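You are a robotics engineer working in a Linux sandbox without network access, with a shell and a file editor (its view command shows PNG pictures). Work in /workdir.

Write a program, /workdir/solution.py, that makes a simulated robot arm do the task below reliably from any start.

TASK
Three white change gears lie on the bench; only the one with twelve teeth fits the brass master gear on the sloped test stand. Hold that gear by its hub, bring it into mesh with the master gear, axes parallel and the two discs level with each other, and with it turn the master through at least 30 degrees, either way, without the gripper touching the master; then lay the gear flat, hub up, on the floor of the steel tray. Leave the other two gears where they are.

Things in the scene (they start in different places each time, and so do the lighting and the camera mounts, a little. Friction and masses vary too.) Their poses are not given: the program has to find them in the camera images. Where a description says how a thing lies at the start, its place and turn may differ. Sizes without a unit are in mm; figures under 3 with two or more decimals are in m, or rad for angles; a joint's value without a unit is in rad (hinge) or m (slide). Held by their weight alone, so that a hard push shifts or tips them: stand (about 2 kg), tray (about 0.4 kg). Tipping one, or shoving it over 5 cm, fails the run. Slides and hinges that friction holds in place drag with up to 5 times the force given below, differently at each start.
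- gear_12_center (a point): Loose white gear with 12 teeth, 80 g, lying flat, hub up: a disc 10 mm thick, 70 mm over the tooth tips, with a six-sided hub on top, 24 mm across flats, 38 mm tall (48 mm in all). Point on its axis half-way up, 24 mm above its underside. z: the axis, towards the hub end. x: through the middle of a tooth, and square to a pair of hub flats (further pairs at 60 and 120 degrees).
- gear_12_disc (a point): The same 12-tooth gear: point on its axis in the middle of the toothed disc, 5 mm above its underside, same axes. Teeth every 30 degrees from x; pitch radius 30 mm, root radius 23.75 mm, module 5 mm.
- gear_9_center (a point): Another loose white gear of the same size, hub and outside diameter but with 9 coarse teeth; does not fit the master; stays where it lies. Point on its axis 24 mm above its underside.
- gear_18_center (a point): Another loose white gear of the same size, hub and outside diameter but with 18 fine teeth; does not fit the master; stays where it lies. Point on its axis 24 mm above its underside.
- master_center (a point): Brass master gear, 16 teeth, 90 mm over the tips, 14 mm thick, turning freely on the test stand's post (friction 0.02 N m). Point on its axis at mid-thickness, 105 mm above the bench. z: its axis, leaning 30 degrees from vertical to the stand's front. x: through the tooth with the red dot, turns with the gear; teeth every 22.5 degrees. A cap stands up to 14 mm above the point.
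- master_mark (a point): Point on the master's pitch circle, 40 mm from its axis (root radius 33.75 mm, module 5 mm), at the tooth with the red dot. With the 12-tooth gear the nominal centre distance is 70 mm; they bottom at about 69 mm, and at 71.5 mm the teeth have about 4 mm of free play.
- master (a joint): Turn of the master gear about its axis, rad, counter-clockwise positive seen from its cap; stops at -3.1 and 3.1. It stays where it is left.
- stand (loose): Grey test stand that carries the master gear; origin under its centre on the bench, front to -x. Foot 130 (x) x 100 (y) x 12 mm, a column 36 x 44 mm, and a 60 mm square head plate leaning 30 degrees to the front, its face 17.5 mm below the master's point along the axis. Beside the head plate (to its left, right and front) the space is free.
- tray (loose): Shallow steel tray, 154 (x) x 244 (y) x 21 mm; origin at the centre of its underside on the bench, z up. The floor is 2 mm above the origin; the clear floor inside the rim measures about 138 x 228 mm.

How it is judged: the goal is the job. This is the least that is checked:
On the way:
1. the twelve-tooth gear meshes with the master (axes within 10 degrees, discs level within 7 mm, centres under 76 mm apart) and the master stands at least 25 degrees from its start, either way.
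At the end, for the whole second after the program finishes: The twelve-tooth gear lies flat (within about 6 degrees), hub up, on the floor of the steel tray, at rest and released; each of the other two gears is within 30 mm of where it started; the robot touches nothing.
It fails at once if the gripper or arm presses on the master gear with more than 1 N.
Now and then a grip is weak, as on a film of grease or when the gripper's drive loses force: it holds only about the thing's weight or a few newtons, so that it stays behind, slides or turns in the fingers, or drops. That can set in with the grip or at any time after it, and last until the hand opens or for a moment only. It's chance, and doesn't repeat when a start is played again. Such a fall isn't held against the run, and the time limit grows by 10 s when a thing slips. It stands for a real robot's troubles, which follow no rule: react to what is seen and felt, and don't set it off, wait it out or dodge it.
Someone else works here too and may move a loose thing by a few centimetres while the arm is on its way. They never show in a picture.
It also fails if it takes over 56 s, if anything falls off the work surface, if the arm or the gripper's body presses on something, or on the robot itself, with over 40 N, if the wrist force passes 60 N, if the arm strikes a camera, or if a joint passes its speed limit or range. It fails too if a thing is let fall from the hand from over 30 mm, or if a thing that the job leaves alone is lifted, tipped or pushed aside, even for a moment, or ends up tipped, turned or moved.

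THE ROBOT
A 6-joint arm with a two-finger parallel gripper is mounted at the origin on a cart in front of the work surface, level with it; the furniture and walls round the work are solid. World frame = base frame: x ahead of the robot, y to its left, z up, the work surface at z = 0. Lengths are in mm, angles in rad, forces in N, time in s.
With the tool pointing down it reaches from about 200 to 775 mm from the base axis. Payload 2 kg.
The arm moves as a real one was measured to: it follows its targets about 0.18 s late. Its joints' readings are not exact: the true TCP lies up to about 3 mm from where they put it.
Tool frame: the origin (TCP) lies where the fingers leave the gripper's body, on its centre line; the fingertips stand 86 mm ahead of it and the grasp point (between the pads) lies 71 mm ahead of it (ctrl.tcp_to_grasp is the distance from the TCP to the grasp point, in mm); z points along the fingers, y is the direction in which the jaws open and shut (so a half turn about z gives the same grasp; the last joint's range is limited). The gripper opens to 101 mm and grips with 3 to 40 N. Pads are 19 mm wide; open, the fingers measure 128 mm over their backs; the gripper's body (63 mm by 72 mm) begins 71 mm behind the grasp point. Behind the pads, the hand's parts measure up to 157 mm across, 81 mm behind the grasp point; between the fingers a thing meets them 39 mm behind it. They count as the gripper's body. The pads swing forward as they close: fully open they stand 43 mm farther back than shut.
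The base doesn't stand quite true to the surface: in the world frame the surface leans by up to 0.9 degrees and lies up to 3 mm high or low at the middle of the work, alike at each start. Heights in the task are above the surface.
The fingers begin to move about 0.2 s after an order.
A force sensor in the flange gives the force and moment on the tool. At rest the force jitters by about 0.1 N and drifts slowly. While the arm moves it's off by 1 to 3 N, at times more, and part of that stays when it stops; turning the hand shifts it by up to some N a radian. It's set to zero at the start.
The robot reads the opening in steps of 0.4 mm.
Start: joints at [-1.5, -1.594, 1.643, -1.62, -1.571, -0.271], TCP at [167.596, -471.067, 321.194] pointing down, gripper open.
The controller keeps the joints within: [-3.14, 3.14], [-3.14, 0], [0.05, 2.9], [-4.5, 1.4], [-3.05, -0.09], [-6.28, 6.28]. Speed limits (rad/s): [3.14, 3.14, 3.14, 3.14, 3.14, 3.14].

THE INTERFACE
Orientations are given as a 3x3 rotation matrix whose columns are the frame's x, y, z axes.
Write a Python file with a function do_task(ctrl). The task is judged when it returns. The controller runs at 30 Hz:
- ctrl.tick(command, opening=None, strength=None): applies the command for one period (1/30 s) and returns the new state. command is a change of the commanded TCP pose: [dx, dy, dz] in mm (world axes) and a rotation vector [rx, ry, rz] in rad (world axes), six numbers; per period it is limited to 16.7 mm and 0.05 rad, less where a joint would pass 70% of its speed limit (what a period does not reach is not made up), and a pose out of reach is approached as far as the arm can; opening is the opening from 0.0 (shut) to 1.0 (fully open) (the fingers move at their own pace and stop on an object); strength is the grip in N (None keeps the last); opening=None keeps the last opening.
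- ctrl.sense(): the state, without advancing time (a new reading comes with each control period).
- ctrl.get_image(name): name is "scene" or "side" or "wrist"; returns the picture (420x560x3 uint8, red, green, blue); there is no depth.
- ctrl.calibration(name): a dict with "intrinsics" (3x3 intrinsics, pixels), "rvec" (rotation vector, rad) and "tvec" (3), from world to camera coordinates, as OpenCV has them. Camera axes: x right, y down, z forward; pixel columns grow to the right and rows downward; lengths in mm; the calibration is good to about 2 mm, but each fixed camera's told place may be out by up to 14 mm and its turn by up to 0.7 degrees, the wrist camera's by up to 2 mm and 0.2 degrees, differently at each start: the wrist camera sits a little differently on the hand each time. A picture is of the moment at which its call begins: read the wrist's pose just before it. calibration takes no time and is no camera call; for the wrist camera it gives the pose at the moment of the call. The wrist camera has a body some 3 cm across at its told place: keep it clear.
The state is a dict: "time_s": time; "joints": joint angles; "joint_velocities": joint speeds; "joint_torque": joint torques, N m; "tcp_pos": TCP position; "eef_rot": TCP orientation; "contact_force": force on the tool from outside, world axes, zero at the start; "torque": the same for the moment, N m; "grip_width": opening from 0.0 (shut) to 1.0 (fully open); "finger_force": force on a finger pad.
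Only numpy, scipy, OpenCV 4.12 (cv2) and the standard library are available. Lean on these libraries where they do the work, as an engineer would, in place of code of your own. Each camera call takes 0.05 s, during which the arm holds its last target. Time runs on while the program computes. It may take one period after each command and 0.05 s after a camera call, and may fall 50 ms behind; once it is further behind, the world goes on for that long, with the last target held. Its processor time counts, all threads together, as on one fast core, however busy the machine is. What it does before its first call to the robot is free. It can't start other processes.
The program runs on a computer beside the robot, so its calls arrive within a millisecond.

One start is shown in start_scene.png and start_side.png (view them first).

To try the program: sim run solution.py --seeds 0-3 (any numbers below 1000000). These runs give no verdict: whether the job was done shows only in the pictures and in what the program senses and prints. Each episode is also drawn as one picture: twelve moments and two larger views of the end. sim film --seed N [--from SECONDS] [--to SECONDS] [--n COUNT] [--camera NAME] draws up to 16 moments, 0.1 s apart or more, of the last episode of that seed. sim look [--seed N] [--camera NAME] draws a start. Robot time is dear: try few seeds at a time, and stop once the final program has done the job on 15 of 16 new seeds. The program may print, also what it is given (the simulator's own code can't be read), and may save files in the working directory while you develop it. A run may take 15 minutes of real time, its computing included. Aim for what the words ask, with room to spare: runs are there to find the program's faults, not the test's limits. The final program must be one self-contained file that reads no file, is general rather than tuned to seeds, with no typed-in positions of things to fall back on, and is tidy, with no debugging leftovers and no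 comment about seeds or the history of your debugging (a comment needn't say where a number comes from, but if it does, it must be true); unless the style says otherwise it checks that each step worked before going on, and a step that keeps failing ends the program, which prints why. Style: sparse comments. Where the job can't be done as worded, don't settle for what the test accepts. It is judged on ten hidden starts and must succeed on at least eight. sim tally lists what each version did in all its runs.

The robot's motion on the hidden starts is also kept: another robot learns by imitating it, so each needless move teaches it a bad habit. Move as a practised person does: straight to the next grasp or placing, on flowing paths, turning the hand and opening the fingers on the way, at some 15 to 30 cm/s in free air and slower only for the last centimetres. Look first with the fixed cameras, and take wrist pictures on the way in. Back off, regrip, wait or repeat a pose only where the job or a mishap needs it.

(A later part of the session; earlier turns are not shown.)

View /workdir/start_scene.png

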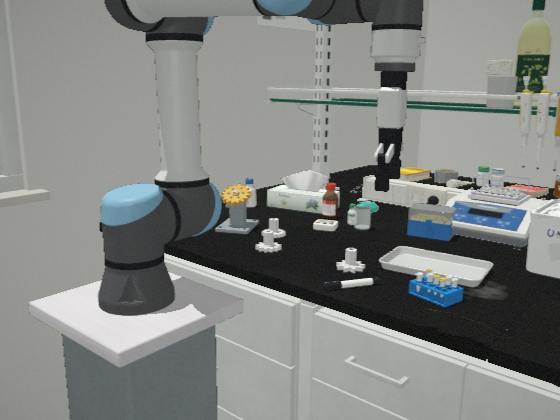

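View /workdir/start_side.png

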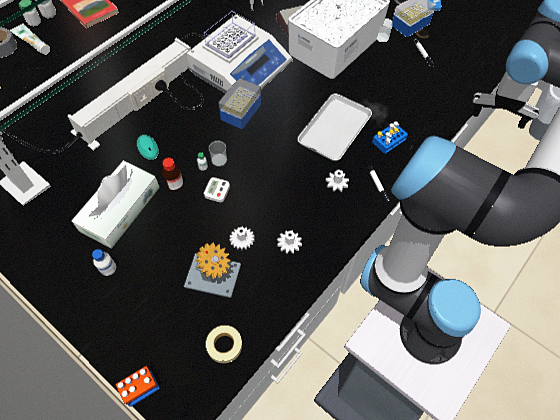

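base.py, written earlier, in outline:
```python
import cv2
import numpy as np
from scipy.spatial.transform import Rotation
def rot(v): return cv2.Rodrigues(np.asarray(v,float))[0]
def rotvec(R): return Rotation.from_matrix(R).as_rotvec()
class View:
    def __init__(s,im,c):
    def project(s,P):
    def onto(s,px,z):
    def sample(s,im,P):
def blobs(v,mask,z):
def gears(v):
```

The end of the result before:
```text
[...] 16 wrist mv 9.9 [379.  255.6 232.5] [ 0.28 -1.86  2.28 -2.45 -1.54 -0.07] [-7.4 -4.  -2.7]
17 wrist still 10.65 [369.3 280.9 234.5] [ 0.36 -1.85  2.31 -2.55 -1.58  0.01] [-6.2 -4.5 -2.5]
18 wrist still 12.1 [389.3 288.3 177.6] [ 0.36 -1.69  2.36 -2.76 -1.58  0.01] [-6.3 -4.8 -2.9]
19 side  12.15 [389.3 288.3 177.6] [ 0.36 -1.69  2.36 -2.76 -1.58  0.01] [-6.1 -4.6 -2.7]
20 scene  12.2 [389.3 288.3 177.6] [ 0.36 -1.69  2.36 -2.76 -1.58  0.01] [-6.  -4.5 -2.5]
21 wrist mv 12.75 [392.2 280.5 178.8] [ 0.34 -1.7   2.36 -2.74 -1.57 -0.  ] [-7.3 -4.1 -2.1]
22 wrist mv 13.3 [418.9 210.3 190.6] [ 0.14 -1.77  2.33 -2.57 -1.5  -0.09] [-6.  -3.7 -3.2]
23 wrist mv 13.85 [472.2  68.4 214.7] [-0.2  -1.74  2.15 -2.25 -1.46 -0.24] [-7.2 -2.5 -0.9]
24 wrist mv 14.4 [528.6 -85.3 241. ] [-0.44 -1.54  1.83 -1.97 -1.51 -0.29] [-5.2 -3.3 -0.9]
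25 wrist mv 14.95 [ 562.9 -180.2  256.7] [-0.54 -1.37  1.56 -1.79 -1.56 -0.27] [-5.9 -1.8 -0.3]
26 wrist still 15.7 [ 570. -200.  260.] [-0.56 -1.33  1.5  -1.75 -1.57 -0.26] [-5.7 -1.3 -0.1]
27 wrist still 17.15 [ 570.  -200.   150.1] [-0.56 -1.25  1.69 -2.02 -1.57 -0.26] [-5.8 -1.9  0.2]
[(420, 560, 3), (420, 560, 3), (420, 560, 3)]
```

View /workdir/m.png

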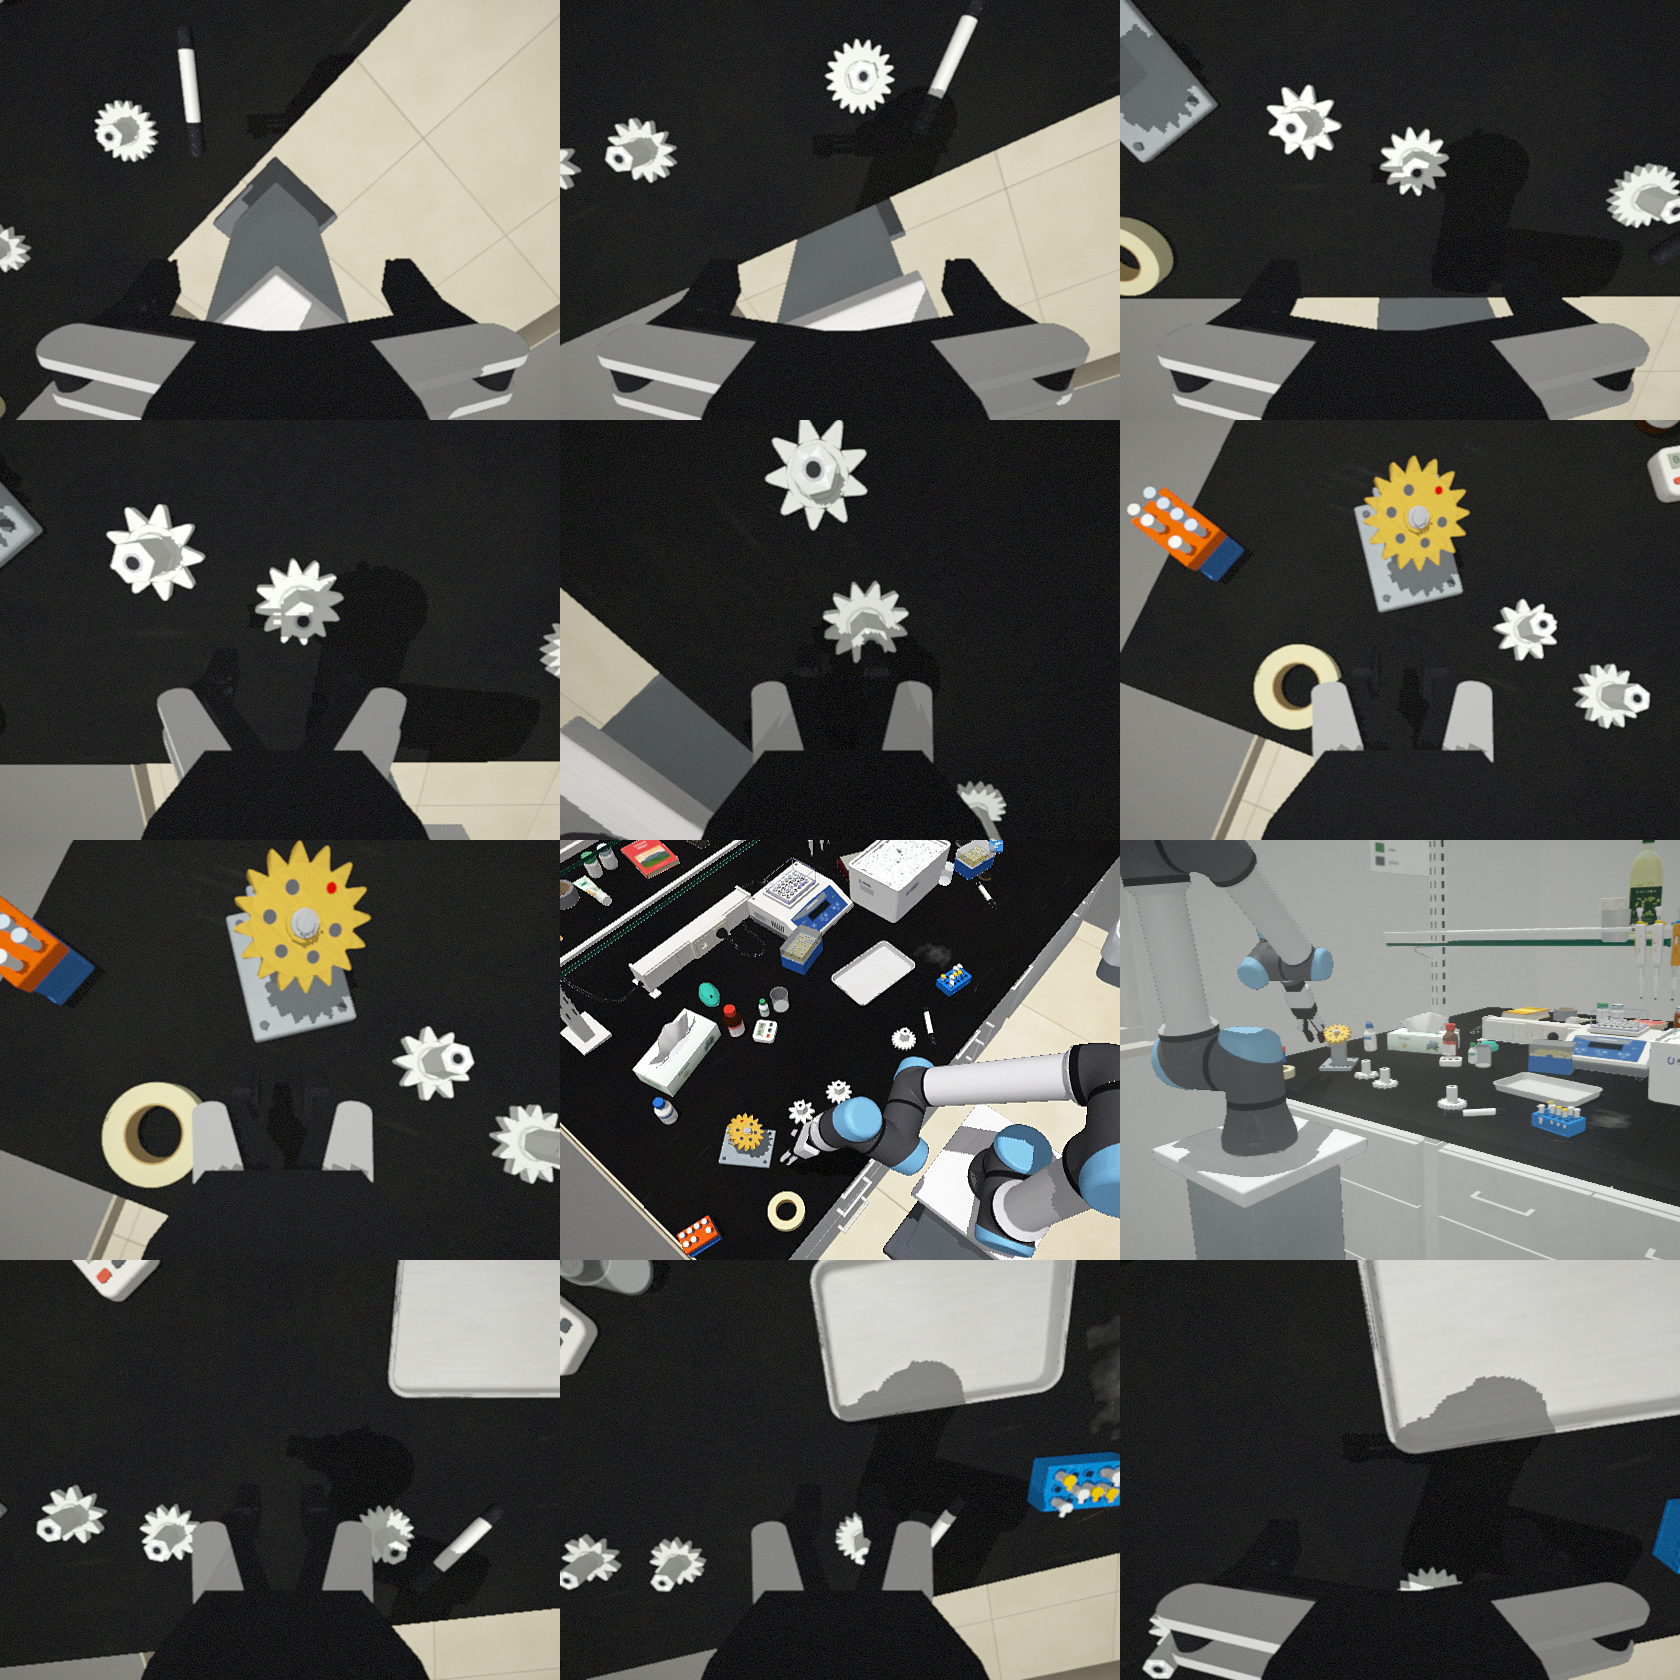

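```bash
cd /workdir; cat > v2.py <<'E'
from base import *
import pickle
L,T=pickle.load(open('d/ex_334.pkl','rb'))
def rect(i,c,R,half=50):
    v=View(*L[i][1:3]);g=np.linspace(half,-half,500);X,Y=np.meshgrid(g,g,indexing='ij')
    uv=v.project(c+np.stack([X,Y,0*X],-1)@R.T).astype(np.float32)
    return cv2.remap(v.rgb,uv,None,cv2.INTER_CUBIC)[...,::-1]
ims=[]
for i in range(3,14):
    v=View(*L[i][1:3])
    for g in gears(v):
        if g[0]==12:
            print(i,g[1].round(1),np.degrees(g[2]).round(1),g[3])
            if i in(4,5,6,7,9,11,13): ims.append(rect(i,g[1]+[0,0,2],np.eye(3)))
R=rot(Z*.62)@rot([0,-np.pi/6,0])
for i in (17,18): ims.append(rect(i,master(View(*L[i][1:3]))+R@[0,0,7],R))
cv2.imwrite('m.png',np.vstack([np.hstack(ims[i:i+3]) for i in (0,3,6)]))
E
python3 v2.py
```

View /workdir/m.png

```text
4 [457.8  64.3   8. ] 8.5 [30. 78. 11.]
5 [457.3  64.6   8. ] 8.9 [ 25. 129.  13.]
6 [457.6  65.    8. ] 8.9 [ 24. 114.  14.]
7 [457.3  64.7   8. ] 8.7 [ 24. 107.  11.]
8 [457.6  64.9   8. ] 8.7 [ 21. 108.  11.]
9 [457.6  64.7   8. ] 8.8 [ 22. 106.  10.]
10 [457.6  64.4   8. ] 9.0 [ 21. 102.  12.]
11 [457.6  64.6   8. ] 9.1 [ 23. 101.  12.]
12 [458.   64.7   8. ] 8.8 [31. 81. 14.]
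13 [457.3  64.6   8. ] 8.9 [ 23. 109.   9.]
```

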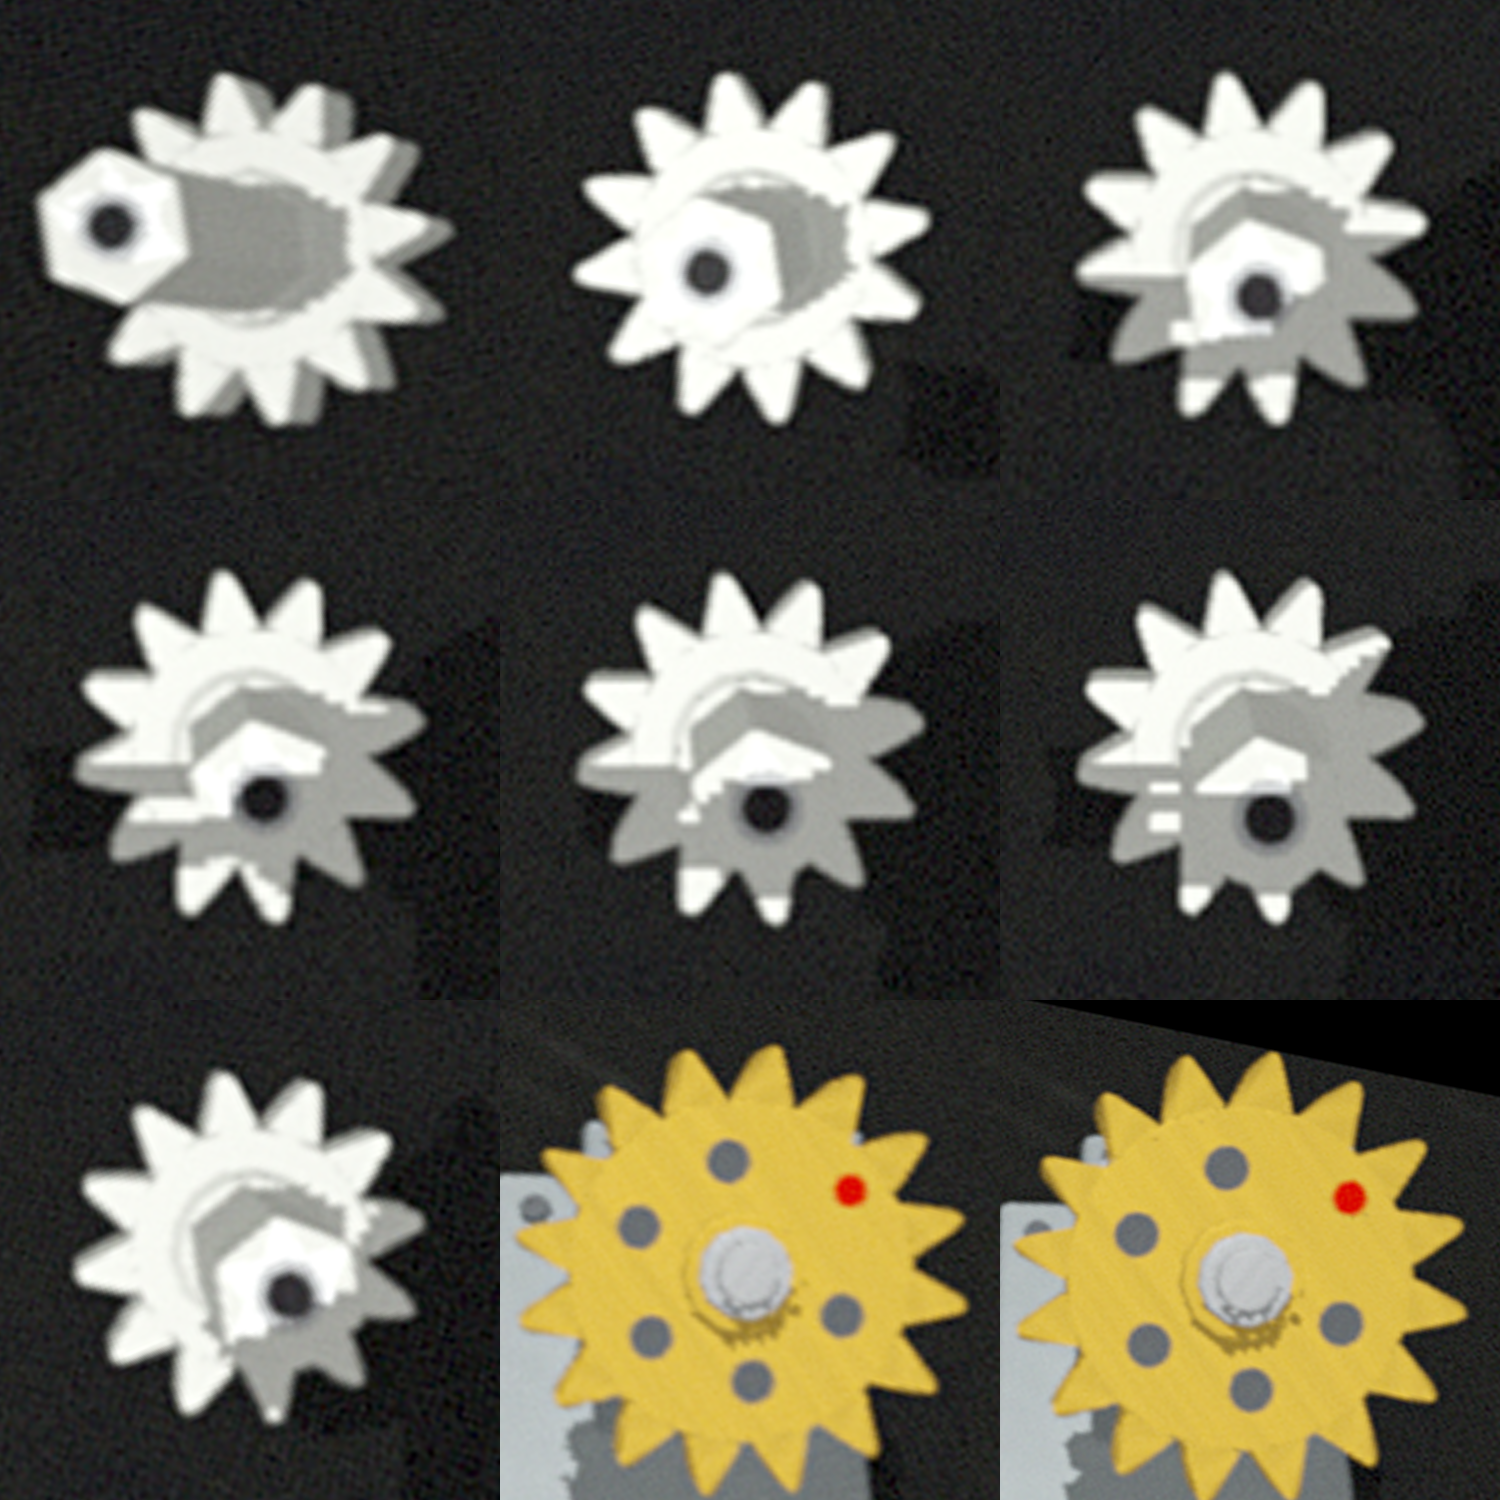

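```bash
cd /workdir; cat > vis.py <<'E'
"""Mesh the twelve-tooth gear with the master, turn the master, lay the gear in the tray.

Lengths are in mm. Poses are 4x4 matrices; a gear's origin is the middle of its disc.
"""
import cv2
import numpy as np
from scipy.optimize import least_squares
from scipy.spatial.transform import Rotation

cv2.setNumThreads(1)

X, Y, Z = np.eye(3)
DEG = np.pi / 180

DISC_HALF = 5.0
HUB_TOP = 43.0
HUB_FLATS = 24.0
MASTER_HEIGHT = 105.0
MASTER_LEAN = 30 * DEG
TRAY_HALF = np.array([77.0, 122.0])
TRAY_RIM = 20.0
TRAY_FLOOR = 2.0
BRIGHT = 85


# ---------------------------------------------------------------- geometry

def rot(vector):
    return cv2.Rodrigues(np.asarray(vector, float))[0]


def rotvec(matrix):
    return Rotation.from_matrix(matrix).as_rotvec()


def pose(R=np.eye(3), p=(0, 0, 0)):
    T = np.eye(4)
    T[:3, :3], T[:3, 3] = R, p
    return T


def spin(angle):
    return pose(rot(Z * angle))


def apply(T, points):
    return points @ T[:3, :3].T + T[:3, 3]


def local(T, points):
    return (points - T[:3, 3]) @ T[:3, :3]


def wrap(angle, period=2 * np.pi):
    return (angle + period / 2) % period - period / 2


def bearing(v):
    return np.arctan2(v[..., 1], v[..., 0])


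def angle_between(a, b):
    return np.arccos(np.clip(a @ b, -1, 1))


def circle(radius, angles, z=0.0):
    return np.c_[radius * np.cos(angles), radius * np.sin(angles), np.full(len(angles), z)]


def slope(yaw):
    """Axes of the stand's head: x up the slope, z along the master's axis."""
    return rot(Z * yaw) @ rot(-Y * MASTER_LEAN)


def edge_samples(polygon, shares):
    """Points along the sides of a closed polygon, with their unit tangents."""
    sides = np.roll(polygon, -1, 0) - polygon
    tangents = sides / np.linalg.norm(sides, axis=1, keepdims=True)
    return np.vstack([polygon + s * sides for s in shares]), np.tile(tangents, (len(shares), 1))


class GearShape:
    """A toothed disc; flank lists (radius, half width) of a tooth from root to tip."""

    def __init__(self, teeth, flank, half, hub=None):
        side = np.array([(np.sqrt(r * r - w * w), w, 0) for r, w in flank])
        tooth = np.vstack([side * [1, -1, 1], side[::-1]])
        rim = np.vstack([apply(spin(2 * np.pi * k / teeth), tooth) for k in range(teeth)])
        points, tangents = edge_samples(rim, (0.3, 0.7))
        self.slices = np.array([rim + Z * z for z in np.linspace(-half, half, 6)])
        self.points = np.vstack([points + Z * half, points - Z * half])
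        self.tangents = np.vstack([tangents, tangents])
        self.hub = hub


HEXAGON = circle(HUB_FLATS / np.sqrt(3), np.arange(30, 360, 60) * DEG)
GEAR = GearShape(12, [(23.75, 5.0), (30, 3.2), (35, 0.8)], DISC_HALF,
                 hub=np.vstack([HEXAGON, HEXAGON + Z * HUB_TOP]))
MASTER = GearShape(16, [(33.75, 5.5), (40, 3.2), (45, 0.8)], 7.0)


# ------------------------------------------------------------------ vision

class View:
    """A picture with the camera model that belongs to it."""

    def __init__(self, rgb, calibration):
        self.rgb = rgb
        self.white = np.minimum(np.minimum(rgb[..., 0], rgb[..., 1]), rgb[..., 2])
        self.hsv = cv2.cvtColor(rgb, cv2.COLOR_RGB2HSV)
        R = rot(calibration["rvec"])
        self.eye = -R.T @ np.ravel(calibration["tvec"])
        self.matrix = np.asarray(calibration["intrinsics"]) @ R

    def project(self, points):
        q = (points - self.eye) @ self.matrix.T
        return q[..., :2] / q[..., 2:]

    def onto(self, pixels, origin, normal=Z):
        rays = np.c_[pixels, np.ones(len(pixels))] @ np.linalg.inv(self.matrix).T
        return self.eye + rays * ((origin - self.eye) @ normal / (rays @ normal))[:, None]

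    def inside(self, pixels, margin=3):
        size = np.array(self.white.shape[::-1])
        return ((pixels >= margin) & (pixels < size - margin)).all(-1)

    def edges(self, points, tangents):
        """Pixels and outward normals of an outline seen from above."""
        pixels = self.project(points)
        t = self.project(points + tangents) - pixels
        return pixels, t[..., ::-1] * [-1, 1] / np.linalg.norm(t, axis=-1, keepdims=True)


def sample(image, pixels):
    return cv2.remap(image, pixels.astype(np.float32), None, cv2.INTER_LINEAR,
                     borderMode=cv2.BORDER_REPLICATE).astype(np.float32)


def outlines(mask, shortest):
    found = cv2.findContours(mask.astype(np.uint8), cv2.RETR_LIST, cv2.CHAIN_APPROX_NONE)[0]
    return [c[:, 0] for c in found if len(c) >= shortest]


def enclosing_circle(points):
    centre, radius = cv2.minEnclosingCircle(points[:, :2].astype(np.float32))
    return np.array(centre), radius


def fill_hull(mask, pixels):
    cv2.fillConvexPoly(mask, cv2.convexHull(np.round(pixels).astype(np.int32)), 1)


def silhouette(view, shape, T, hidden):
    """The model points on the visible outline of a gear, with their pixels and normals."""
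    pixels, normals = view.edges(apply(T, shape.points), shape.tangents @ T[:3, :3].T)
    corner = pixels.min(0) - 4
    scale = 400 / (np.ptp(pixels, axis=0).max() + 8)
    mask = np.zeros((400, 400), np.uint8)
    for rim in view.project(apply(T, shape.slices)):
        cv2.fillPoly(mask, [np.round((rim - corner) * scale).astype(np.int32)], 1)
    if shape.hub is not None:
        fill_hull(mask, (view.project(apply(T, shape.hub)) - corner) * scale)
    beyond = np.array([pixels + normals, pixels + 2 * normals])
    keep = ~sample(mask, (beyond - corner) * scale).any(0) & view.inside(pixels)
    keep &= sample(hidden, pixels[None])[0] == 0
    return shape.points[keep], pixels[keep], normals[keep]


def edge_offsets(field, pixels, normals, reach):
    """Distance along each normal to the steepest fall of the field, and that fall per pixel."""
    steps = np.arange(-reach - 1, reach + 1.1, 0.5)
    profile = sample(field, pixels[:, None] + steps[:, None] * normals[:, None])
    fall = profile[:, :-2] - profile[:, 2:]
    peak = fall[:, 1:-1].argmax(1) + 1
    a, b, c = (fall[np.arange(len(peak)), peak + k] for k in (-1, 0, 1))
    shift = np.clip((c - a) / np.maximum(2 * (2 * b - a - c), 1e-3), -1, 1)
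    return steps[peak + 1] + 0.5 * shift, b


def fit_outline(view, field, shape, T, prior, hidden, reaches=(4, 2, 2)):
    """Refine a gear's pose on the picture's edges; also gives the share of outline matched."""
    share = 0.0
    for reach in reaches:
        points, pixels, normals = silhouette(view, shape, T, hidden)
        if len(points) < 40:
            return T, 0.0
        offsets, strength = edge_offsets(field, pixels, normals, reach)
        seen = strength > 15
        if seen.sum() < 20:
            return T, 0.0

        def moved(x):
            return pose(rot(x[3:] / 40) @ T[:3, :3], T[:3, 3] + x[:3])

        def misses(U):
            return (((view.project(apply(U, points)) - pixels) * normals).sum(1) - offsets)[seen]

        def residuals(x):
            U = moved(x)
            soft = reach / 4
            return np.concatenate([2 * soft * np.arctan(misses(U) / soft), prior(U), x / 10])

        T = moved(least_squares(residuals, np.zeros(6), method="lm", ftol=1e-3).x)
        share = (np.abs(misses(T)) < 0.8).sum() / len(points)
    return T, share


def gear_field(view):
    """Brightness, clipped so that shading on the white gear makes no edges."""
    return np.minimum(view.white, 150).astype(np.float32)


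def spot_gears(view):
    """Rough poses of the upright twelve-tooth gears in a picture, clearest first."""
    angles = np.arange(0, 360, 4) * DEG
    waves = np.exp(1j * np.outer(angles, (12, 9, 18))) * 2 / len(angles)
    shifts = np.mgrid[-9:9.1:1.5, -9:9.1:1.5, 0:1].reshape(3, -1).T
    found = []
    for outline in outlines(view.white > BRIGHT, 50):
        centre, radius = enclosing_circle(view.onto(outline, Z * DISC_HALF))
        if not 30 < radius < 50:
            continue
        centres = np.r_[centre, DISC_HALF] + shifts
        spectrum = sample(view.white, view.project(centres[:, None] + circle(30, angles))) @ waves
        best, count = np.unravel_index(np.abs(spectrum).argmax(), spectrum.shape)
        wave = spectrum[best, count]
        if count == 0 and abs(wave) > 30:
            found.append((abs(wave), pose(rot(Z * np.angle(wave) / 12), centres[best])))
    return [T for _, T in sorted(found, key=lambda item: -item[0])]


def flats_evidence(view, T):
    """Positive if the hub's flats are square to T's x, negative if they are one tooth on."""
    points, tangents = edge_samples(HEXAGON + Z * HUB_TOP, np.linspace(0.15, 0.85, 8))
    scores = []
    for U in (T, T @ spin(30 * DEG)):
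        pixels, normals = view.edges(apply(U, points), tangents @ U[:3, :3].T)
        inner, outer = sample(view.white, np.array([pixels - normals, pixels + normals]))
        scores.append(np.sqrt(np.abs(inner - outer).reshape(8, 6).min(0)).sum())
    return scores[0] - scores[1]


def brass_outlines(view):
    return outlines(cv2.inRange(view.hsv, (14, 115, 70), (32, 255, 255)), 80)


def centre_master(view, outline, yaw):
    """Pose (without its turn) of a master with this outline, and the outline in its plane."""
    T = pose(slope(yaw), view.onto(outline, Z * MASTER_HEIGHT).mean(0))
    for _ in range(2):
        flat = local(T, view.onto(outline, T[:3, 3], T[:3, 2]))
        centre, _ = enclosing_circle(flat)
        middle = view.project(apply(T, np.r_[centre, 0]))
        T[:3, 3] = view.onto(middle[None], Z * MASTER_HEIGHT)[0]
    return T, local(T, view.onto(outline, T[:3, 3], T[:3, 2]))


def find_master(view, yaws, hidden):
    """The master's pose, up to whole teeth, tried from the given turns of the stand."""
    def prior(T):
        return [(T[2, 3] - MASTER_HEIGHT) / 3, (angle_between(T[:3, 2], Z) - MASTER_LEAN) / 0.01]

    field = np.clip(view.rgb[..., 0].astype(np.float32) - view.rgb[..., 2], 0, 110)
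    best, best_share = None, 0.65
    for outline in brass_outlines(view):
        for yaw in yaws:
            T, flat = centre_master(view, outline, yaw)
            radii = np.linalg.norm(flat, axis=1)
            wave = np.mean((radii - radii.mean()) * np.exp(16j * bearing(flat)))
            if not 39 < radii.max() < 54 or abs(wave) < 0.4:
                continue
            T, share = fit_outline(view, field, MASTER, T @ spin(np.angle(wave) / 16), prior, hidden)
            if share > best_share:
                best, best_share = T, share
    return best


def stand_yaw(master):
    return bearing(-master[:3, 2])


def mark_angle(view, master):
    """Turn of the master's red dot from straight up the slope, or None if it is not seen."""
    frame = pose(slope(stand_yaw(master)), master[:3, 3])
    angles = np.arange(360) * DEG
    red, green, _ = sample(view.rgb, view.project(apply(frame, circle(26.5, angles, 7)))[None])[0].T
    dot = (red > 80) & (red > 2.5 * green)
    return np.angle(np.exp(1j * angles[dot]).sum()) if dot.sum() >= 5 else None


def spot_tray(view):
    """The tray as (x, y, yaw) from a picture that shows all of it."""
    mask = (view.white > BRIGHT) & (view.hsv[..., 1] < 60)
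    best, least = None, 40.0
    for outline in outlines(cv2.morphologyEx(mask.astype(np.uint8), cv2.MORPH_OPEN, None), 120):
        points = view.onto(outline, Z * TRAY_RIM)[:, :2].astype(np.float32)
        centre, size, angle = cv2.minAreaRect(points)
        error = np.abs(np.sort(size) - 2 * TRAY_HALF).sum()
        if error < least and cv2.contourArea(points) > 0.88 * np.prod(size):
            yaw = wrap((angle + 90 * (size[0] > size[1])) * DEG, np.pi)
            best, least = np.r_[centre, yaw], error
    return best


def outside_tray(tray, points):
    """Signed distance of points from the tray's outer rim, which has rounded corners."""
    rounding = 18.0
    q = np.abs((points[..., :2] - tray[:2]) @ rot(Z * tray[2])[:2, :2]) - TRAY_HALF + rounding
    return np.linalg.norm(np.maximum(q, 0), axis=-1) + np.minimum(q.max(-1), 0) - rounding


def refine_tray(view, tray, hidden):
    """Fit the tray to the part of its rim in view; None unless a side and an end are seen."""
    pixels = [o for o in outlines(view.white > BRIGHT, 300) if cv2.contourArea(o) > 8000]
    if not pixels:
        return None
    pixels = np.vstack(pixels)[::3]
    pixels = pixels[view.inside(pixels) & (hidden[pixels[:, 1], pixels[:, 0]] == 0)]
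    points = view.onto(pixels, Z * TRAY_RIM)
    points = points[np.abs(outside_tray(tray, points)) < 70]
    if len(points) < 50:
        return None
    for softness in (15, 2):
        tray = least_squares(outside_tray, tray, args=(points,), loss="cauchy", f_scale=softness,
                             x_scale=(1, 1, 0.01), ftol=1e-3).x
    rim = points[np.abs(outside_tray(tray, points)) < 4, :2]
    on_edge = np.abs((rim - tray[:2]) @ rot(Z * tray[2])[:2, :2]) > TRAY_HALF - 4
    return tray if on_edge.sum(0).min() >= 15 and len(rim) > 0.6 * len(points) else None
E
cat > v3.py <<'E'
from vis import *
import pickle,glob,time
np.set_printoptions(precision=2,suppress=True,linewidth=150)
H=np.zeros((420,560),np.uint8)
for f in sorted(glob.glob('d/start*')):
    v=View(*pickle.load(open(f,'rb'))['side']);t=time.time()
    m=find_master(v,np.array([-40,0,40])*DEG,H)
    print(None if m is None else (m[:3,3],round(stand_yaw(m)/DEG)),[g[:3,3] for g in spot_gears(v)],spot_tray(v),round(time.time()-t,3))
L,_=pickle.load(open('d/ex_334.pkl','rb'))
tray=spot_tray(View(*L[0][1:3]));RES={12:[],16:[]}
for i,l in enumerate(L):
    if l[0]!='wrist':continue
    t=time.time();v=View(*l[1:3])
    for g in spot_gears(v):
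        T,s=fit_outline(v,gear_field(v),GEAR,g,lambda T:[(T[2,3]-5)/30,*(T[:2,2]/.2)],H)
        print(i,'gear',T[:3,3],T[:2,2]/DEG,round(bearing(T[:3,0])/DEG,1),round(s,2),flats_evidence(v,T),round(time.time()-t,3))
        P,px,n=silhouette(v,GEAR,T,H);RES[12].append(np.c_[np.hypot(P[:,0],P[:,1]),edge_offsets(gear_field(v),px,n,2)[0]])
    t=time.time();m=find_master(v,[.4],H)
    if m is not None:
        print(i,'master',m[:3,3],stand_yaw(m)/DEG,angle_between(m[:3,2],Z)/DEG,mark_angle(v,m),round(time.time()-t,3))
        P,px,n=silhouette(v,MASTER,m,H);RES[16].append(np.c_[np.hypot(P[:,0],P[:,1]),edge_offsets(np.clip(v.rgb[..., 0].astype(np.float32) - v.rgb[..., 2], 0, 110),px,n,2)[0]])
    t=time.time();r=refine_tray(v,tray,H)
    if r is not None: print(i,'tray',r,tray,round(time.time()-t,3))
for k,r in RES.items():
    r=np.vstack(r);print(k,[(float(u),round(float(np.median(r[r[:,0].round(1)==u,1])),2)) for u in np.unique(r[:,0].round(1))])
E
python3 v3.py
```

```text
(array([562.87, 172.98, 109.99]), -12) [array([431.85,   5.04,   5.  ])] [ 621.77 -193.87   -0.05] 0.095
(array([481.33, 262.59, 107.  ]), 38) [array([520.98,  12.8 ,   5.  ])] [ 526.61 -228.95   -0.08] 0.054
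(array([590.53, 308.31, 105.17]), 41) [array([486.65, -46.94,   5.  ])] [ 662.95 -223.01    0.06] 0.079
(array([457.7 , 416.18, 110.12]), 4) [array([411.2 , 133.26,   5.  ])] [ 611.55 -214.02    0.12] 0.051
(array([543.16, 346.52, 111.26]), 0) [array([ 543.12, -110.28,    5.  ])] [ 668.25 -245.02   -0.13] 0.056
(array([554.56, 257.15, 102.07]), 28) [array([479.36,  63.02,   5.  ])] [ 525.62 -183.55    0.09] 0.055
(array([512.4 , 359.28, 111.25]), 2) [array([411.23, 140.37,   5.  ])] [ 556.58 -171.46   -0.15] 0.056
(array([515.31, 334.81, 103.59]), 35) [array([444.6 ,  77.94,   5.  ])] [ 619.09 -301.1    -0.15] 0.056
(array([541.73, 337.39, 110.49]), -6) [array([448.2 ,  70.26,   5.  ])] [ 636.78 -215.62    0.07] 0.057
(array([576.75, 291.01, 107.58]), 34) [array([470.64,   5.52,   5.  ])] [ 619.71 -160.6    -0.05] 0.055
2 gear [456.71  59.69   8.98] [ 0.13 -3.89] 10.2 0.88 -2.732051 0.02
3 gear [456.62  54.26   9.7 ] [0.62 8.52] -23.7 0.68 4.7355547 0.028
4 gear [456.74  56.73  16.54] [ 0.02 -1.02] 8.9 0.85 -25.916069 0.042
5 gear [459.13  61.67  19.92] [-1.14  1.68] 8.8 0.72 -3.4142137 0.036
6 gear [459.77  65.04  15.68] [-2.6  -0.21] 9.1 0.72 -5.3244104 0.018
7 gear [459.67  65.37  14.42] [-3.47 -0.1 ] 9.1 0.72 -1.1462641 0.014
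8 gear [459.76  65.26  15.21] [-2.36 -1.08] 9.0 0.73 -3.685557 0.016
9 gear [459.37  65.07  12.26] [-3.26 -0.94] 8.9 0.74 3.9681187 0.015
10 gear [459.2   64.94  10.55] [-2.16 -0.92] 8.9 0.73 -1.4142137 0.013
11 gear [459.26  64.91  10.48] [-1.98 -0.72] 9.0 0.77 2.6821628 0.013
12 gear [458.47  65.9    9.91] [-0.52 -3.2 ] 8.6 0.89 2.5186288 0.01
13 gear [459.45  65.97  14.62] [-3.53 -4.22] 8.7 0.86 -1.7673268 0.016
14 gear [459.09  66.5   14.34] [-4.05 -2.37] 8.9 0.79 1.3778019 0.018
15 gear [457.28  69.77  17.22] [-0.19 -2.93] 8.8 0.81 -4.4272146 0.016
15 master [528.54 323.62 107.65] 36.50135746412604 30.312639303222163 None 0.008
16 gear [455.11  71.4   13.85] [-0.69 -1.46] 9.3 0.85 -18.475304 0.025
16 master [527.03 323.14 110.05] 24.20141252296118 31.29571543996893 -0.7766715171374768 0.01
17 gear [454.48  72.97  15.07] [-0.69 -0.94] 9.2 0.91 -23.546486 0.02
17 master [526.43 323.95 109.75] 32.14758584386419 30.4107599092914 -0.8813912722571365 0.01
18 gear [455.35  72.29  12.19] [-0.48 -0.47] 9.1 0.87 4.1231055 0.011
18 master [527.74 323.97 107.17] 34.51265044403651 30.445698406661535 -0.9250245035569948 0.011
21 gear [455.39  71.92  12.12] [-0.22 -0.4 ] 8.9 0.88 -0.065179825 0.009
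21 master [527.51 323.84 107.46] 34.05049374351648 30.105882890111253 -0.9075712110370515 0.01
22 gear [456.67  69.88  13.64] [-0.11 -1.8 ] 8.8 0.84 -2.2944298 0.009
22 master [527.95 323.64 107.85] 34.30192517163949 30.29040604998888 -0.9250245035569948 0.008
23 gear [461.65  64.94  26.45] [-2.53 -0.5 ] 8.6 0.43 0.41421354 0.012
24 tray [ 637.74 -325.8    -0.15] [ 619.21 -301.1    -0.15] 0.004
25 tray [ 639.39 -327.14   -0.15] [ 619.21 -301.1    -0.15] 0.004
26 tray [ 639.7  -327.52   -0.15] [ 619.21 -301.1    -0.15] 0.004
27 tray [ 639.83 -328.81   -0.15] [ 619.21 -301.1    -0.15] 0.003
12 [(23.7, 0.31), (25.6, 0.46), (28.1, 0.28), (31.5, 0.28), (33.5, 0.18), (35.0, -0.54)]
16 [(33.7, 0.02), (35.6, 0.14), (38.1, 0.06), (41.5, 0.2), (43.5, 0.2), (45.0, -0.46)]
```

```bash
cd /workdir; python3 - <<'E'
s=open('vis.py').read()
a=s.index("        def moved(x):");b=s.index("    return T, share\n")
s=s[:a]+'''        # x: shift, turn (as mm at the rim), and the pixels by which blur widens the outline.
        def moved(x):
            return pose(rot(x[3:6] / 40) @ T[:3, :3], T[:3, 3] + x[:3])

        def misses(x):
            along = ((view.project(apply(moved(x), points)) - pixels) * normals).sum(1)
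            return (along + x[6] - offsets)[seen]

        def residuals(x):
            soft = reach / 4
            return np.concatenate([2 * soft * np.arcsinh(misses(x) / soft), prior(moved(x)), x / 10])

        x = least_squares(residuals, np.zeros(7), method="lm", ftol=1e-3).x
        T, share = moved(x), (np.abs(misses(x)) < 0.8).sum() / len(points)
'''+s[b:]
open('vis.py','w').write(s)
E
python3 v3.py | tail -32
```

```text
2 gear [466.04  82.29  -7.06] [-0.08 -1.06] 9.5 0.93 -4.4142137 0.021
3 gear [460.49  64.39   3.46] [-2.57  4.01] -25.2 0.73 2.057922 0.031
4 gear [458.4   66.92   1.45] [-0.33 -1.07] 8.8 0.96 -27.959404 0.044
5 gear [456.75  66.19  -1.75] [ 4.59 -8.88] 9.1 0.88 1.3214083 0.038
6 gear [456.19  64.67  -1.47] [ 8.26 -0.07] 9.0 0.81 -1.7988663 0.02
7 gear [455.72  64.49  -3.18] [8.61 0.99] 8.9 0.84 -6.858534 0.016
8 gear [455.29  64.37  -4.7 ] [8.5  1.19] 8.8 0.85 -6.892767 0.019
9 gear [455.85  64.29  -1.73] [ 2.93 -0.27] 8.9 0.88 2.4142137 0.016
10 gear [456.15  64.18  -0.07] [ 2.03 -0.2 ] 8.9 0.92 0.7684624 0.017
11 gear [456.33  64.19   0.46] [1.58 0.13] 8.9 0.9 -4.4142137 0.016
12 gear [457.34  63.2    2.11] [-0.61 -1.73] 8.9 0.91 -0.085273266 0.012
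13 gear [456.81  64.02   2.09] [-0.49 -1.49] 8.9 0.88 -10.48671 0.019
14 gear [456.48  63.71  -0.06] [-0.93 -0.67] 8.9 0.91 -12.896938 0.018
15 gear [456.5   62.37  -1.79] [0.51 0.44] 8.9 0.89 -8.317955 0.019
15 master [529.77 326.13 102.93] 40.77853504510322 29.88353067533042 None 0.011
16 gear [457.23  61.07  -3.13] [-0.3  -0.12] 9.0 0.94 -10.037258 0.028
16 master [529.67 324.55 104.23] 24.102453978820627 31.25406997797003 -0.7766715171374768 0.012
17 gear [457.11  62.73  -0.59] [-0.33 -0.32] 9.0 0.97 -24.620617 0.021
17 master [529.94 324.97 103.21] 29.132829068110144 30.61963091024203 -0.84648468721725 0.011
18 gear [457.08  61.81  -0.89] [-0.26 -0.21] 9.1 0.96 1.1622777 0.012
18 master [529.46 324.51 104.18] 31.587684928929793 30.848151022693227 -0.8901179185171082 0.012
21 gear [456.87  62.3   -0.39] [ 0.22 -0.43] 8.8 0.97 2.8320084 0.011
21 master [529.5  324.58 103.94] 31.024842795667624 30.67066812042873 -0.8726646259971649 0.012
22 gear [456.64  62.82  -0.2 ] [-0.22  0.17] 9.0 0.91 -17.32936 0.014
22 master [528.81 324.81 105.51] 36.549173669414664 30.604377004265057 -0.9599310885968814 0.012
23 gear [455.11  64.61  -3.4 ] [8.79 0.25] 9.1 0.6 -0.7256441 0.014
24 tray [ 637.74 -325.8    -0.15] [ 619.21 -301.1    -0.15] 0.003
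25 tray [ 639.39 -327.14   -0.15] [ 619.21 -301.1    -0.15] 0.004
26 tray [ 639.7  -327.52   -0.15] [ 619.21 -301.1    -0.15] 0.004
27 tray [ 639.83 -328.81   -0.15] [ 619.21 -301.1    -0.15] 0.003
12 [(23.7, 2.09), (25.6, 1.35), (28.1, 1.24), (31.5, 1.22), (33.5, 1.33), (35.0, 1.14)]
16 [(33.7, 1.03), (35.6, 0.79), (38.1, 0.75), (41.5, 0.86), (43.5, 0.96), (45.0, 0.68)]
```

```bash
cd /workdir; cat > v4.py <<'E'
from vis import *
import pickle
np.set_printoptions(precision=2,suppress=True,linewidth=150)
H=np.zeros((420,560),np.uint8)
L,_=pickle.load(open('d/ex_334.pkl','rb'))
mf=lambda v:np.clip(v.rgb[..., 0].astype(np.float32) - v.rgb[..., 2], 0, 110)
ims=[]
for n,idx,ff,r0,half,hub in((12,[7,4,5,6,9,10,11,13,14,15,16,17,22],gear_field,23.75,5,GEAR.hub),(16,[18,16,17,21,22],mf,33.75,7,None)):
    V=[View(*L[i][1:3]) for i in idx]
    T=spot_gears(V[0])[0] if n==12 else find_master(V[0],[.6],H)
    mk=lambda s:GearShape(n,[(r0,s[0]),(r0+6.25,s[1]),(r0+11.25,s[2])],half,hub)
    s=np.array([5,3.2,.8])
    for it in range(6):
        S=mk(s);O=[]
        for v in V:
            P,px,nn=silhouette(v,S,T,H);k=[np.argmin(abs(S.points-p).sum(1)) for p in P];o,st=edge_offsets(ff(v),px,nn,2);O.append((k,px,nn,o,st>15))
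        def res(x):
            U=pose(rot(x[3:6]/40)@T[:3,:3],T[:3,3]+x[:3]);S=mk(s+x[7:])
            return np.concatenate([(((v.project(apply(U,S.points[k]))-px)*nn).sum(1)+x[6]-o)[ok] for v,(k,px,nn,o,ok) in zip(V,O)])
        r=least_squares(res,np.zeros(10),loss='cauchy',f_scale=.4);x=r.x
        T=pose(rot(x[3:6]/40)@T[:3,:3],T[:3,3]+x[:3]);s=s+x[7:]
    print(T[:3,3],T[:3,2],stand_yaw(T)/DEG,s,x[6],np.median(abs(r.fun)))
    rr=np.concatenate([np.hypot(*S.points[k][ok,:2].T) for k,_,_,_,ok in O]).round(1)
    print([(float(u),round(float(np.median(r.fun[rr==u])),2)) for u in np.unique(rr)])
    v=V[6 if n==12 else 0];c=v.project(T[:3,3]).astype(int)-80;c=np.maximum(c,0)
    im=cv2.resize(v.rgb[c[1]:c[1]+160,c[0]:c[0]+160,::-1],None,fx=6,fy=6,interpolation=cv2.INTER_CUBIC)
    for p in silhouette(v,mk(s),T,H)[1]: cv2.circle(im,tuple(((p-c+.5)*6).astype(int)),2,(0,0,255),-1)
    ims.append(im)
cv2.imwrite('m.png',np.hstack(ims))
E
python3 v4.py; python3 - <<'E'
import pickle,numpy as np
L,T=pickle.load(open('/workdir/d/ex_334.pkl','rb'))
for a,b in list(zip(T,T[1:]))[28:52]+list(zip(T,T[1:]))[86:125]:
    print(round(b[0]['time_s'],3),round(np.linalg.norm(b[0]['tcp_pos']-a[0]['tcp_pos'])/(b[0]['time_s']-a[0]['time_s'])),round(np.linalg.norm(b[1]-b[0]['tcp_pos']),1),round(b[0]['grip_width']*101,1),b[0]['contact_force'].round(1))
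E
```

View /workdir/m.png

```text
[456.92  64.5    2.88] [ 0.01 -0.    1.  ] 145.692708450372 [5.39 3.29 1.23] 0.7588288206860155 0.33279422838231876
[(23.7, -0.58), (25.6, -0.02), (28.1, 0.01), (31.5, -0.04), (33.5, -0.0), (35.0, 0.07)]
[528.39 324.35 106.09] [-0.43 -0.28  0.86] 33.38423631139375 [5.68 3.3  1.22] 0.27182915236217065 0.3018305200916751
[(33.7, -0.26), (35.6, 0.02), (38.1, 0.01), (41.5, -0.02), (43.5, 0.05), (45.0, 0.18)]
1.15 313 63.3 101.1 [-1.7 -0.8 -0.1]
1.183 339 66.5 101.1 [-2.  -1.1 -0. ]
1.217 360 69.2 101.1 [-1.4 -0.2 -0.8]
1.25 381 71.6 101.1 [-2.9 -0.6  0.1]
1.283 397 73.6 101.1 [-3.6 -0.4  0.2]
1.317 410 75.2 101.1 [-4.  -0.4 -0.8]
1.35 423 76.6 101.1 [-3.3  0.2 -1.4]
1.433 422 57.0 101.1 [-1.5  0.9 -0.7]
1.467 346 61.0 101.1 [-3.2  0.3 -0.4]
1.5 331 65.5 101.1 [-3.7  0.2 -0.1]
1.533 347 69.4 101.1 [-5.  -0.4 -0.4]
1.567 370 72.3 101.1 [-4.8 -1.1 -0. ]
1.6 394 74.4 101.1 [-4.1  0.1 -0.1]
1.633 412 75.7 101.1 [-4.1 -1.2  1.2]
1.667 423 76.4 101.1 [-3.7 -1.4  0.1]
1.7 432 76.5 101.1 [-4.4 -0.9 -0.2]
1.733 436 76.1 101.1 [-3.6 -0.1 -0.2]
1.767 436 75.4 101.1 [-4.9  0.5 -0.9]
1.8 435 74.4 101.1 [-5.3 -0.5 -0.4]
1.883 412 53.0 101.1 [-3.3  0.6 -0.7]
1.917 330 54.5 101.1 [-4.1 -0.7  0.2]
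1.95 308 56.3 101.1 [-4.2 -1.3 -0.5]
1.983 309 57.6 101.1 [-5.6 -2.3 -0.2]
2.017 317 57.9 101.1 [-5.7 -1.8  0.2]
3.333 0 0.0 101.1 [-6.4 -2.9 -0.2]
3.367 0 0.2 101.1 [-6.5 -3.3  0. ]
3.4 0 0.6 101.1 [-6.3 -3.  -0.2]
3.433 1 1.4 101.1 [-6.4 -3.  -0.2]
3.467 3 2.5 101.1 [-6.8 -2.7 -0.2]
3.5 7 4.0 101.1 [-6.4 -2.6  0.1]
3.533 13 5.7 99.3 [-6.3 -2.5 -0. ]
3.567 21 7.6 97.2 [-6.7 -3.2  0.3]
3.6 31 9.7 94.7 [-7.1 -2.9 -0.2]
3.633 42 11.8 91.9 [-7.  -3.2 -0.5]
3.717 58 10.8 83.0 [-6.8 -2.8 -0.6]
3.75 58 13.1 78.7 [-6.7 -2.7 -0.5]
3.783 61 15.5 74.1 [-6.6 -3.5  0.7]
3.817 73 17.6 69.5 [-5.8 -2.9  0.6]
3.85 85 19.5 64.2 [-6.6 -3.   0.8]
3.883 98 20.9 58.9 [-6.2 -3.1  0.4]
3.917 109 21.8 53.2 [-6.6 -2.5 -0.4]
3.95 119 22.3 50.7 [-6.7 -2.6 -0. ]
3.983 124 22.4 50.4 [-7.  -2.7  0.7]
4.017 127 22.0 50.4 [-7.1 -2.   0.3]
4.1 124 15.2 50.4 [-6.5 -3.4 -0.7]
4.133 99 15.0 50.4 [-6.4 -4.2 -0.1]
4.167 88 14.7 50.4 [-7.  -3.3 -0.1]
4.2 86 14.0 50.4 [-6.4 -3.   0.5]
4.233 85 12.9 50.4 [-6.3 -3.6  0.1]
4.267 81 11.4 50.4 [-6.4 -3.3 -0.1]
4.3 75 9.7 50.4 [-6.4 -3.  -0.2]
4.333 67 7.9 50.4 [-7.1 -2.8 -0.4]
4.367 58 6.1 50.4 [-7.1 -2.8 -0.8]
4.4 48 4.6 50.4 [-7.2 -2.7 -0.2]
4.483 30 2.0 50.4 [-6.7 -2.6 -0.1]
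4.517 18 1.4 50.4 [-6.7 -3.  -0.2]
4.55 13 1.0 50.4 [-6.4 -2.6  0.2]
4.583 9 0.7 50.4 [-6.4 -2.8  0.1]
4.617 6 0.5 50.4 [-6.9 -3.2 -0. ]
4.65 4 0.3 50.4 [-6.5 -2.7  0.1]
4.683 3 0.2 50.4 [-7.1 -3.1  0.6]
4.717 2 0.2 50.4 [-6.7 -2.8  0.2]
4.75 2 0.1 50.4 [-6.7 -3.2  0.5]
```

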